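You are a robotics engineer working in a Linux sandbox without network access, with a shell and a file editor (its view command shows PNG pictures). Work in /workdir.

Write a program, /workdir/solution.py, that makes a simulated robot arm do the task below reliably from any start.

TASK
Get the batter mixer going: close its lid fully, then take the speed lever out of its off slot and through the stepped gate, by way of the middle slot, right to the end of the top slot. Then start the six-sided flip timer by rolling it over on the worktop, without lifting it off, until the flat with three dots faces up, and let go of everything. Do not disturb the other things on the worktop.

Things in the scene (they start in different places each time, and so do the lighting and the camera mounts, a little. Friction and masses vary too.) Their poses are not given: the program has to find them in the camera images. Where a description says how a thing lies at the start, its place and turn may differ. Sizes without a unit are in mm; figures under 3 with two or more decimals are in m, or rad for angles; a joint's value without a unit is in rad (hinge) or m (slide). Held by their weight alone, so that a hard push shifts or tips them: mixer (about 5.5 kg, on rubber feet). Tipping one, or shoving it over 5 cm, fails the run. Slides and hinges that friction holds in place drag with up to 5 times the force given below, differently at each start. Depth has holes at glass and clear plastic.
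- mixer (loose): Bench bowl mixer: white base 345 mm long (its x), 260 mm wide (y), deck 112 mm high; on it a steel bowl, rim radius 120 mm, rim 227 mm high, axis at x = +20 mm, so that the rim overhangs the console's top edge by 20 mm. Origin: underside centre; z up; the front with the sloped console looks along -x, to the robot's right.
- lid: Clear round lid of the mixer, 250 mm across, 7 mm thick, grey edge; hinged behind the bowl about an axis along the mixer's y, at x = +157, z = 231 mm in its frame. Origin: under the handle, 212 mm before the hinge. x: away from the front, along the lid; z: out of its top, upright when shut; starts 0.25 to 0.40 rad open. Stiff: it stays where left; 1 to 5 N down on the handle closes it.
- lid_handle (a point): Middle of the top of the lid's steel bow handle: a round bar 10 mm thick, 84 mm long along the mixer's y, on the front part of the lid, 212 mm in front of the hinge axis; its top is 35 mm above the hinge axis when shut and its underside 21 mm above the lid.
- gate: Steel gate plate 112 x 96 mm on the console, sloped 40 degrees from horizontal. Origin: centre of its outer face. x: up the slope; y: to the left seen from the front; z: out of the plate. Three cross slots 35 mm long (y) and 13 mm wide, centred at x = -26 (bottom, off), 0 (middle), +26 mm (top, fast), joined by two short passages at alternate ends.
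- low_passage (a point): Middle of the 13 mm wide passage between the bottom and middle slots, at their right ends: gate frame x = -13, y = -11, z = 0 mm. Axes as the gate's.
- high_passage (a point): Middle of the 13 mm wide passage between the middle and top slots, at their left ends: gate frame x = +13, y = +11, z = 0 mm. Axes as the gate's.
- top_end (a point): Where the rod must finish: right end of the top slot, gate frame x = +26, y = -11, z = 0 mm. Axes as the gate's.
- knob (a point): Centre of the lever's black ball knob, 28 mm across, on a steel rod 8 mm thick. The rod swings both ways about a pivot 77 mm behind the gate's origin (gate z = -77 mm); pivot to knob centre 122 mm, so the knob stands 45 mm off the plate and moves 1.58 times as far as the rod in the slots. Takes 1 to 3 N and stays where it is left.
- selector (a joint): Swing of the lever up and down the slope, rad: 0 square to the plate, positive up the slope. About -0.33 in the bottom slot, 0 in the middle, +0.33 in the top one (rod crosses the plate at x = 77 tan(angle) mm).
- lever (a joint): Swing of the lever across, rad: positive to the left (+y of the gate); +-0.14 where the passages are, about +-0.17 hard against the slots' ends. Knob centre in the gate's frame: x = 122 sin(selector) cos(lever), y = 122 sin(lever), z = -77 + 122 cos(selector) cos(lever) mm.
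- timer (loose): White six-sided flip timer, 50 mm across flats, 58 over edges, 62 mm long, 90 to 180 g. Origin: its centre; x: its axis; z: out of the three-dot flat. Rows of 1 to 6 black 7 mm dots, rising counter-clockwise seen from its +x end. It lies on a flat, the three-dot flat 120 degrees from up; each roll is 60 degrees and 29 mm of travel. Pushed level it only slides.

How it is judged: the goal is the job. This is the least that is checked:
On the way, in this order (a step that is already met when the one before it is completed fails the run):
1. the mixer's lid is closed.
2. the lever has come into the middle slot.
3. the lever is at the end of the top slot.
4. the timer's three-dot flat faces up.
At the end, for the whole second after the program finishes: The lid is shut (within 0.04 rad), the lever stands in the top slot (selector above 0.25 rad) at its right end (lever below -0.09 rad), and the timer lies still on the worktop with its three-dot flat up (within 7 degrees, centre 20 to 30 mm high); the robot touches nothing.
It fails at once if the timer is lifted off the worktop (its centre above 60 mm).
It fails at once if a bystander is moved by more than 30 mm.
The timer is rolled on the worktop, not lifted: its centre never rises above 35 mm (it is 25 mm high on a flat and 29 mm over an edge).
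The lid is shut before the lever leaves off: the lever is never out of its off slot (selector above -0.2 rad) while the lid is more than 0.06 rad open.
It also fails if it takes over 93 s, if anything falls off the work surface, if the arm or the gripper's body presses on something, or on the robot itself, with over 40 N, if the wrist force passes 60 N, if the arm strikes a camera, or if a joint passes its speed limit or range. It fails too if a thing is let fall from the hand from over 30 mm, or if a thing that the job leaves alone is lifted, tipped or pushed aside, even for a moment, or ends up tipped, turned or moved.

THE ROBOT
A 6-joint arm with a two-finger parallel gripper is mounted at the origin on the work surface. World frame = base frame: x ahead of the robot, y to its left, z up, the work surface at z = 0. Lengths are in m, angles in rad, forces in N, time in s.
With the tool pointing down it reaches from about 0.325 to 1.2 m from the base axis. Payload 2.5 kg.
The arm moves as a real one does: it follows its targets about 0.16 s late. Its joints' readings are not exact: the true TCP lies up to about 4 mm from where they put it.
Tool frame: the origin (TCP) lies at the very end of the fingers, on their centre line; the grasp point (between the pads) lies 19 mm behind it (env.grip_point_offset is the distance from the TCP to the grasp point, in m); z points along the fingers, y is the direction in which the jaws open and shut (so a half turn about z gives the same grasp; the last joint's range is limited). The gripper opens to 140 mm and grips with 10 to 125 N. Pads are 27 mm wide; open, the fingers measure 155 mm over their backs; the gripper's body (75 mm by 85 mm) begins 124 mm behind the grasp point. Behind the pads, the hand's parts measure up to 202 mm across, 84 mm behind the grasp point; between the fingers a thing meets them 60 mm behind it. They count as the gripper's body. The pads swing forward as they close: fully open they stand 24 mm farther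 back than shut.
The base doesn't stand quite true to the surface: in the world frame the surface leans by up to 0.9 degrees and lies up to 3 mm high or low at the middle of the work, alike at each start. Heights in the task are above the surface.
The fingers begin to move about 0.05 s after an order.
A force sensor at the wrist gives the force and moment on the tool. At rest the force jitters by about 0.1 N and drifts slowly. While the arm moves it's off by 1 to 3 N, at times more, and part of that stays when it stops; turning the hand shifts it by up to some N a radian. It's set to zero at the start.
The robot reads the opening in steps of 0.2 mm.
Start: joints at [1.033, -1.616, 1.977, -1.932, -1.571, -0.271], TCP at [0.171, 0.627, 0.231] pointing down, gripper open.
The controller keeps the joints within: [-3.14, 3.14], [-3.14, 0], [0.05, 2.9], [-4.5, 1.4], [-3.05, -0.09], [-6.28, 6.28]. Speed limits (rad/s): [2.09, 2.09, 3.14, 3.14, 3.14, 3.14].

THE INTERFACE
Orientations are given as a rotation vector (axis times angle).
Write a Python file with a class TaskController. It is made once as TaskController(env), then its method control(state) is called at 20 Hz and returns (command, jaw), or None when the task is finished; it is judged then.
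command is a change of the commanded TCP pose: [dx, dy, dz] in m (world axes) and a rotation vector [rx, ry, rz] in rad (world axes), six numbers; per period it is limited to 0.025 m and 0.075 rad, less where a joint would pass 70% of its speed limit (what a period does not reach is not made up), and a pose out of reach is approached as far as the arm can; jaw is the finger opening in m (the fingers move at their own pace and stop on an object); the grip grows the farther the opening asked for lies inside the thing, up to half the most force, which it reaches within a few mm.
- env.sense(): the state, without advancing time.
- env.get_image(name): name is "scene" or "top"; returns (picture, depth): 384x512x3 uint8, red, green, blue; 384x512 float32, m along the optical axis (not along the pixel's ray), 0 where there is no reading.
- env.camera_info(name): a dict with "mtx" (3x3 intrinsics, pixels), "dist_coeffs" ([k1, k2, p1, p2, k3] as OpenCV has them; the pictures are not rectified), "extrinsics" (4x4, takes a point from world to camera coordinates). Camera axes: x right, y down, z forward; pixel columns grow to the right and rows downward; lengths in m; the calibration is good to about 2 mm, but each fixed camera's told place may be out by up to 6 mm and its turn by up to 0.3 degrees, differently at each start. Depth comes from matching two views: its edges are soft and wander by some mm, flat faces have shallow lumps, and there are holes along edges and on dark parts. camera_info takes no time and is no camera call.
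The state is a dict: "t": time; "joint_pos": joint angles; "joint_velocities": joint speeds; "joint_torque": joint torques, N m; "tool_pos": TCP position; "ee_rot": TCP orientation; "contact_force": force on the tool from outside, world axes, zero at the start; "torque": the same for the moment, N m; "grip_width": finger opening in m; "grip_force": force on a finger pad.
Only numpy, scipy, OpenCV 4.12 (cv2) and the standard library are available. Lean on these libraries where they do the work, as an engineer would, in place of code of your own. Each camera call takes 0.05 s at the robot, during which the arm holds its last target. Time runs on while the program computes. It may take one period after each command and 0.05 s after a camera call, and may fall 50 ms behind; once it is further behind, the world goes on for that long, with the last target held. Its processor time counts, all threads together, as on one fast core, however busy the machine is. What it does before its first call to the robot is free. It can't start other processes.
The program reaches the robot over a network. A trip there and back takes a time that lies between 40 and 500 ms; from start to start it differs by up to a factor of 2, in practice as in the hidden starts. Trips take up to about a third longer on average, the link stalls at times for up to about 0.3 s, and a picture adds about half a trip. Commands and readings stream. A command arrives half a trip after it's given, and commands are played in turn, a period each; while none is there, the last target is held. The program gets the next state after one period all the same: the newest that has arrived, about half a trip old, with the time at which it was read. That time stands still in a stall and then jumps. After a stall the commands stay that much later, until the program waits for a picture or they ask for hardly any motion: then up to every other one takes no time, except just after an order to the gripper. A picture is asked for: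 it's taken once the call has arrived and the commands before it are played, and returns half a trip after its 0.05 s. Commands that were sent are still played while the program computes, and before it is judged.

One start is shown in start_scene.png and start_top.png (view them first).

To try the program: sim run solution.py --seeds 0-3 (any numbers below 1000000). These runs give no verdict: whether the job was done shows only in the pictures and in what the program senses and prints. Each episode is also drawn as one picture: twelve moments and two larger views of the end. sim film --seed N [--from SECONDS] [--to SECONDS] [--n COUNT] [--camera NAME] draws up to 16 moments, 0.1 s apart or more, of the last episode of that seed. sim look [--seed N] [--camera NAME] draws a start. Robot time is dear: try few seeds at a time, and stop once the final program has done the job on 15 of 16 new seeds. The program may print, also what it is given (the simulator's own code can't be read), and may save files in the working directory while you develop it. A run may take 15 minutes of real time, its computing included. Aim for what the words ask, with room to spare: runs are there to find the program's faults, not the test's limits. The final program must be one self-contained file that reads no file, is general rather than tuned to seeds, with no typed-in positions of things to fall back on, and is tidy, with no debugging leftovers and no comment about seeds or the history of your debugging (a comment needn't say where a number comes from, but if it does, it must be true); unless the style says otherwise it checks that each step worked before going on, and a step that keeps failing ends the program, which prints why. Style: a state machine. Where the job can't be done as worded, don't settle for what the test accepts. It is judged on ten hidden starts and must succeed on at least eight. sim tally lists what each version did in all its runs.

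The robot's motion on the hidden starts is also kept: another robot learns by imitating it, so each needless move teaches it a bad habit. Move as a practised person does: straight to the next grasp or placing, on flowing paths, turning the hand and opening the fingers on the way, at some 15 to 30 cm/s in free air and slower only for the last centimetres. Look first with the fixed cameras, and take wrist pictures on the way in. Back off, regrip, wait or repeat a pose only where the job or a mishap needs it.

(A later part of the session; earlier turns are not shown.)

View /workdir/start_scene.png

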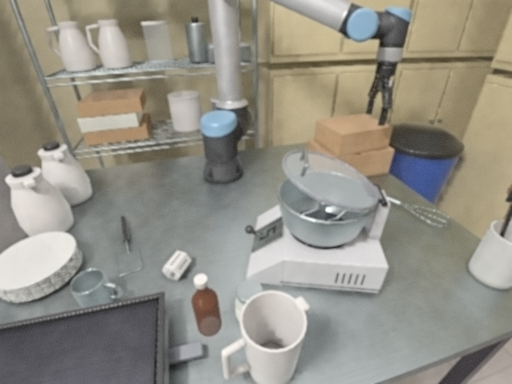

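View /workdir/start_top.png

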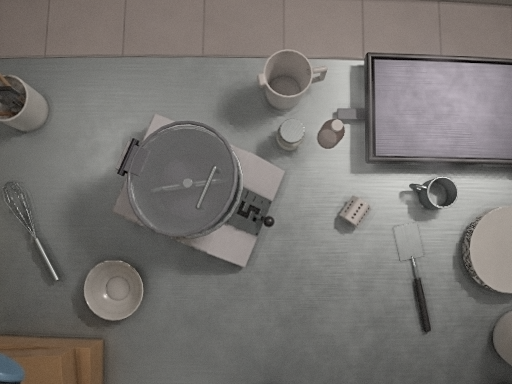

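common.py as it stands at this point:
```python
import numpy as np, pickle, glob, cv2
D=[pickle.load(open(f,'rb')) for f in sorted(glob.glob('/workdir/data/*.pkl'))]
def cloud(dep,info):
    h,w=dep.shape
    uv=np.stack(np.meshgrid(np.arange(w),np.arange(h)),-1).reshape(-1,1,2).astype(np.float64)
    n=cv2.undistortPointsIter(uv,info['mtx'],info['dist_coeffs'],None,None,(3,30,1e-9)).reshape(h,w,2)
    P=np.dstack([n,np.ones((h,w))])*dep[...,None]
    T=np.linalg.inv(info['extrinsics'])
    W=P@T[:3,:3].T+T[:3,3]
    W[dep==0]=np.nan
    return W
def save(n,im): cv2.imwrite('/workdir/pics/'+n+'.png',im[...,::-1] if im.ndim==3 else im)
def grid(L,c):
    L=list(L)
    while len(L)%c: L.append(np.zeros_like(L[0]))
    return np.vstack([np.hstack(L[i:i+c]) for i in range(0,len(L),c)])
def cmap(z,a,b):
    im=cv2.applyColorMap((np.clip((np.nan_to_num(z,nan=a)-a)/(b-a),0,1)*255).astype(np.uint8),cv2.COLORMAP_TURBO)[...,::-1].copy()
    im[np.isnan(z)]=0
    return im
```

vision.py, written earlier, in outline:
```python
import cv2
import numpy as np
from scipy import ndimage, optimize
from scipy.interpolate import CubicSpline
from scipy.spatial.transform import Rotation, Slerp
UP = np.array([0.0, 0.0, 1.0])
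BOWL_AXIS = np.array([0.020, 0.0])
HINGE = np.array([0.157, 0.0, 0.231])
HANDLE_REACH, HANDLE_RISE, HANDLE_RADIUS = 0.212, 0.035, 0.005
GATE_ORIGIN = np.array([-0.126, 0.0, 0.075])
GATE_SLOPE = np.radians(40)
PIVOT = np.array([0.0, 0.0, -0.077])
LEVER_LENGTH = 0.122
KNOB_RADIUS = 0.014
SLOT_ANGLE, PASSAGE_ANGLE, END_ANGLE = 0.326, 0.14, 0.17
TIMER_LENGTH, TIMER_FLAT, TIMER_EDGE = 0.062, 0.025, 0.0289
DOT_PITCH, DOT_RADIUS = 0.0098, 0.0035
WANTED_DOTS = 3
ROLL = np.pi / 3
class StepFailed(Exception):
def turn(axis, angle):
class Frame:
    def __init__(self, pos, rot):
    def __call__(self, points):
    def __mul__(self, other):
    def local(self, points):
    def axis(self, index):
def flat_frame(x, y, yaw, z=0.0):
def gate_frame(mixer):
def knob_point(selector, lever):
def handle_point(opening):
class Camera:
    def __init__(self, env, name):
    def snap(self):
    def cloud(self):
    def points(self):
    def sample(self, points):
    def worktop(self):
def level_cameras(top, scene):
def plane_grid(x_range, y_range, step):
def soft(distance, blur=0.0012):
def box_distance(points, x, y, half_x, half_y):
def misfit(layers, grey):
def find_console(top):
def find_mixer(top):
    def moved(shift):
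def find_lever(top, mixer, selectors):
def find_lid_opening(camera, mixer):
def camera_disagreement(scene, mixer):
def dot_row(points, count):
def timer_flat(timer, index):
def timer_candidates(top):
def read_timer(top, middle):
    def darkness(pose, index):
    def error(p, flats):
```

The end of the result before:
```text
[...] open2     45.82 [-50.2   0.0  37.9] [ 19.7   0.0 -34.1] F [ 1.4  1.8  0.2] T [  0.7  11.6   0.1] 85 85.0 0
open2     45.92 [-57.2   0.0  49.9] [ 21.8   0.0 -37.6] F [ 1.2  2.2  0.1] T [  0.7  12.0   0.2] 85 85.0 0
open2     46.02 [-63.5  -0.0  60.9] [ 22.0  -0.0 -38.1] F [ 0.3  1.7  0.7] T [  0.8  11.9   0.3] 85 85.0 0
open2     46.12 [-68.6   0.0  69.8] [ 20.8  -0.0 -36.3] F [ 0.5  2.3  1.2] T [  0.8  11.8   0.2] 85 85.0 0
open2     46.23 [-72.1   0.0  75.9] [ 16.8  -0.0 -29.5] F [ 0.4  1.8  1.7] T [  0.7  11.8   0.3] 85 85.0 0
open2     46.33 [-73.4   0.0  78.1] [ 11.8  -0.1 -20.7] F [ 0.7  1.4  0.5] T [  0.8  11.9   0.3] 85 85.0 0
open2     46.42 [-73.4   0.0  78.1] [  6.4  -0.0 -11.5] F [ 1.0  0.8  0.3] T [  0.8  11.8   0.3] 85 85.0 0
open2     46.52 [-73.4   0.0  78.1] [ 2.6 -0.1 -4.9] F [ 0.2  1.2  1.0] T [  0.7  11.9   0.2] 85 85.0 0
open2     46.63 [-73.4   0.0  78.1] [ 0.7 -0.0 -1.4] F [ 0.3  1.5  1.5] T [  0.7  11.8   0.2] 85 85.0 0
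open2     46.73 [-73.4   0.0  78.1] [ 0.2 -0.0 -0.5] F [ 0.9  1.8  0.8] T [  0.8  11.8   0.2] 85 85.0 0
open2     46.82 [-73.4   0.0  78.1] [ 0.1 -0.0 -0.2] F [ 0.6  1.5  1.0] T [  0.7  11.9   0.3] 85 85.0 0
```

```bash
cd /workdir; cat > t4.py <<'E'
from common import D,save,grid,cmap
from vision import *
class Env:
    def __init__(s,d,k=0): s.d=d;s.k=k
    def camera_info(s,n): return s.d[n+'_info']
    def get_image(s,n): return s.d[n][s.k]
def hand(base, lean): return base.rot*turn("y",-lean)*turn("y",np.pi)
def spheres(tcp,R,w=.085):
    M=R.as_matrix();x,y,z=M.T;S=[]
    for sg in(-1,1):
        S+=[(tcp-z*.05+sg*y*(w/2),.018),(tcp-z*.085+sg*y*(w/2+.015),.02),(tcp-z*.11+sg*y*(w/2+.018),.02),(tcp-z*.15+sg*y*.045,.022)]
    for b in(.17,.2,.24,.28): S.append((tcp-z*b,.047))
    c=tcp-z*.36; S.append((c,.06)); S.append((c-z*.02,.06))
    q1=np.arctan2(c[1],c[0])-np.arcsin(.174/np.hypot(*c[:2])); n=np.array([-np.sin(q1),np.cos(q1),0])
    a=np.cross(z,n);a/=np.linalg.norm(a)   # toward the base
    if a@c>0: a=-a
    w1=c+a*.12
    S+=[(c+a*.06,.05),(w1,.06),(w1-n*.07,.05),(w1-n*.135,.062),(w1-n*.16,.06)]
    return S,np.degrees(np.arccos(z@n))
L=[]
for i,d in enumerate(D):
    e=Env(d);top=Camera(e,'top');sc=Camera(e,'scene');top.snap();sc.snap()
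    level_cameras(top,sc);m=find_mixer(top);tm,c=find_timer(top)
    P=np.vstack([top.points(),sc.points()]);P=P[(P[:,2]>.015)&(P[:,2]<.27)&(np.hypot(*(P-tm.pos)[:,:2].T)>.055)&(np.hypot(*P[:,:2].T)>.22)&(np.hypot(*(P-tm.pos)[:,:2].T)<.8)]
    H=np.zeros((160,160));ij=((P[:,:2]-[-.3,-1])/.01).astype(int).clip(0,159);np.maximum.at(H,tuple(ij.T),P[:,2])
    L.append(cv2.resize(cmap(H[::-1,::-1],0,.27),None,fx=3,fy=3,interpolation=0))
    I=np.argwhere(H>0);C=np.c_[(I+.5)*.01+[-.3,-1],H[H>0]]
    tb=tm*flat_frame(0,0,np.pi/2)
    def clr(lean,th):
        R=hand(tb,np.radians(lean));tcp=tb([-.029*th/60,0,0])+R.apply(UP)*.011
        S,q5=spheres(tcp,R)
        return 1e3*min(min(np.sqrt(((C[:,:2]-p[:2])**2).sum(1)+np.maximum(p[2]-C[:,2],0)**2).min(),p[2]+.03*(r<.03))-r for p,r in S)
    print(i,'start',[int(clr(-l,0)) for l in (30,40,50,60,70)],'mid',int(min(clr(l,60) for l in range(-30,31,10))),'end',[int(clr(120-l,120)) for l in (90,70,60,50,40)],'best single',int(max(min(clr(t-l,t) for t in range(0,121,15)) for l in (40,45,50,55,60,65,70,75))))
save('a',grid(L,4))
E
python3 t4.py
```

View /workdir/pics/a.png

```text
0 start [19, 19, 13, 7, -23] mid 15 end [53, 30, 12, -15, -42] best single 7
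1 start [30, 31, 29, 27, -14] mid 0 end [19, 17, 16, -11, -47] best single 1
2 start [29, 31, -19, -56, -59] mid 14 end [34, 8, -7, -21, -43] best single -21
3 start [24, 27, 22, 14, -19] mid -15 end [24, 2, -21, -46, -46] best single -17
4 start [0, -3, -35, -57, -54] mid 19 end [47, 46, 41, 17, -40] best single -11
5 start [23, 22, 21, 19, 7] mid 19 end [50, 28, 4, -20, -45] best single 16
6 start [40, 30, 20, 4, -22] mid 29 end [46, 48, 48, 32, -1] best single 20
7 start [-1, 2, 6, -20, -49] mid -4 end [49, 53, 54, 10, -43] best single -3
8 start [42, 44, 37, 24, -2] mid 24 end [45, 27, 7, -24, -60] best single 10
9 start [8, -4, -28, -31, -34] mid 7 end [15, 1, -16, -41, -43] best single -31
10 start [22, 19, 15, 8, -16] mid 20 end [10, -4, -15, -22, -45] best single -9
11 start [53, 39, 31, 24, -3] mid 66 end [50, 22, 9, -3, -36] best single 14
```

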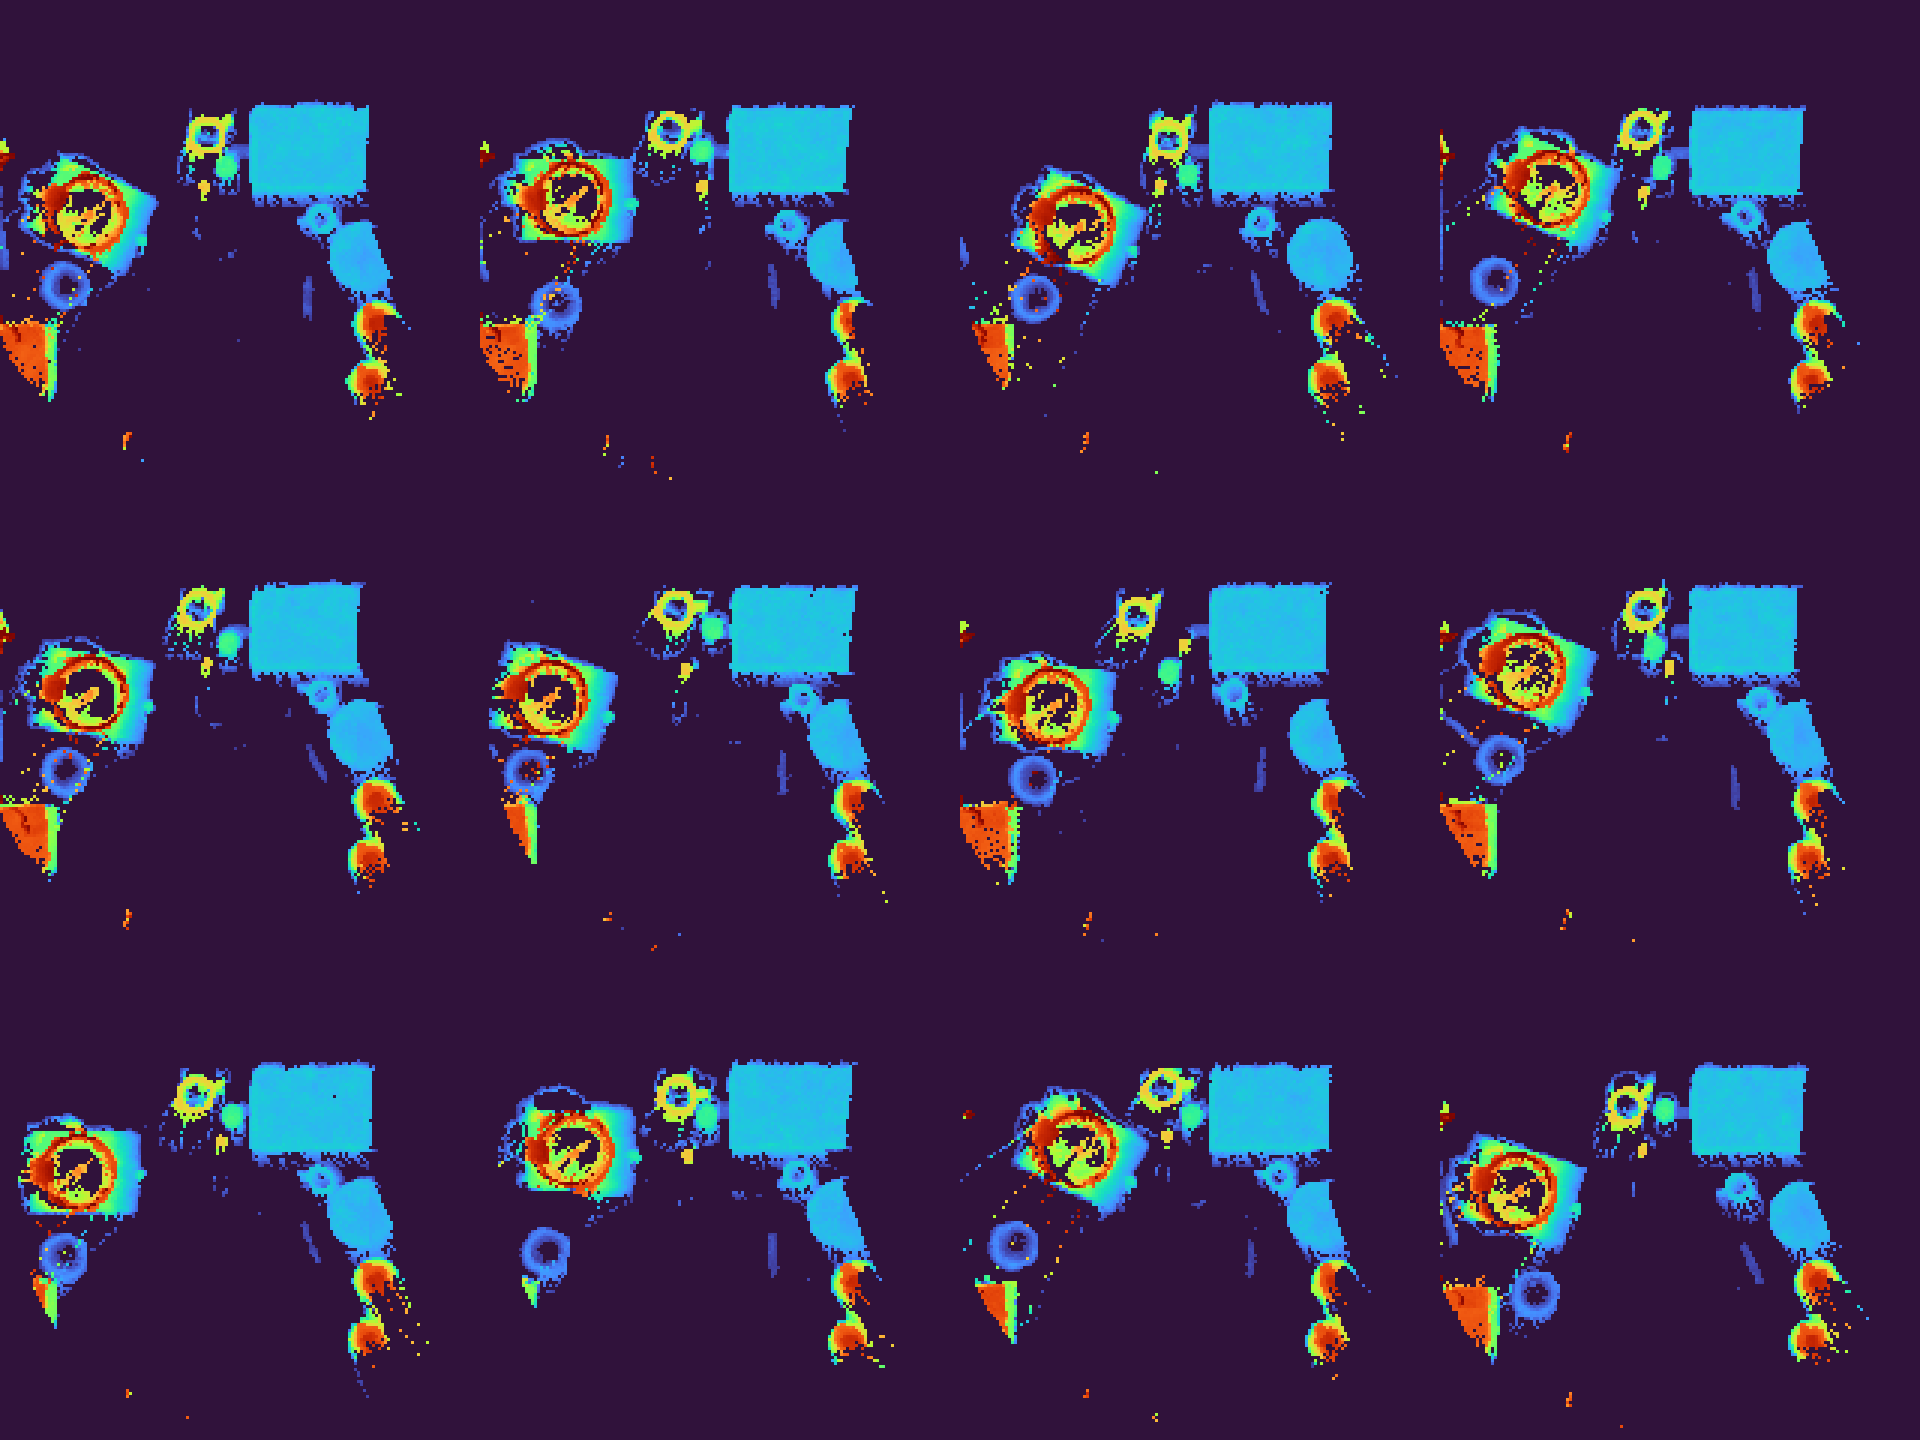

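```bash
cd /workdir; cat > t5.py <<'E'
from common import D,save,grid,cmap
from vision import *
class Env:
    def __init__(s,d,k=0): s.d=d;s.k=k
    def camera_info(s,n): return s.d[n+'_info']
    def get_image(s,n): return s.d[n][s.k]
L=[]
for i,d in enumerate(D):
    e=Env(d);top=Camera(e,'top');sc=Camera(e,'scene');top.snap();sc.snap()
    level_cameras(top,sc);tm,c=find_timer(top)
    g=plane_grid((-.2,.2),(-.2,.2),.001)[::-1,::-1]
    im=cv2.cvtColor(top.sample(tm(g-UP*.025)).astype(np.uint8),cv2.COLOR_GRAY2RGB)
    cv2.rectangle(im,(200-14,200-31),(200+87,200+31),(255,0,0),1);cv2.rectangle(im,(200+43,200-31),(200+72,200+31),(0,255,0),1)
    P=tm.local(top.points());P=P[(P[:,2]>.07)&(abs(P[:,:2]).max(1)<.199)]
    im[(200-P[:,0]*1e3).astype(int),(200-P[:,1]*1e3).astype(int)]=(255,255,0)
    L.append(im)
save('a',grid(L,4))
E
python3 t5.py; time (for s in $(seq 100 123); do sim look --seed $s --camera top >/dev/null; done); python3 -c "
from common import *
L=[cv2.imread('pics/look_%d.png'%s)[40:330,170:500,::-1] for s in range(100,124)]
save('b',grid(L,6))"; sim tally
```

View /workdir/pics/a.png

View /workdir/pics/b.png

```text
version 1, grab.py: 1 runs, on seeds 0; peak wrist force 0 N, highest fall 0 mm, largest shift of a thing to be left alone 0 mm
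version 2, grab.py: 11 runs, on seeds 1-11; peak wrist force 0 N, highest fall 0 mm, largest shift of a thing to be left alone 0 mm
version 3, exp1.py: 1 runs, on seeds 0; peak wrist force 37 N, highest fall 0 mm, largest shift of a thing to be left alone 0 mm
The program as it stands hasn't run.

real	2m1.768s
user	0m1.309s
sys	0m0.415s
[ WARN:0@0.120] global loadsave.cpp:275 findDecoder imread_('pics/look_100.png'): can't open/read file: check file path/integrity
Traceback (most recent call last):
  File "<string>", line 3, in <module>
    L=[cv2.imread('pics/look_%d.png'%s)[40:330,170:500,::-1] for s in range(100,124)]
       ~~~~~~~~~~~~~~~~~~~~~~~~~~~~~~~~^^^^^^^^^^^^^^^^^^^^^
TypeError: 'NoneType' object is not subscriptable
```

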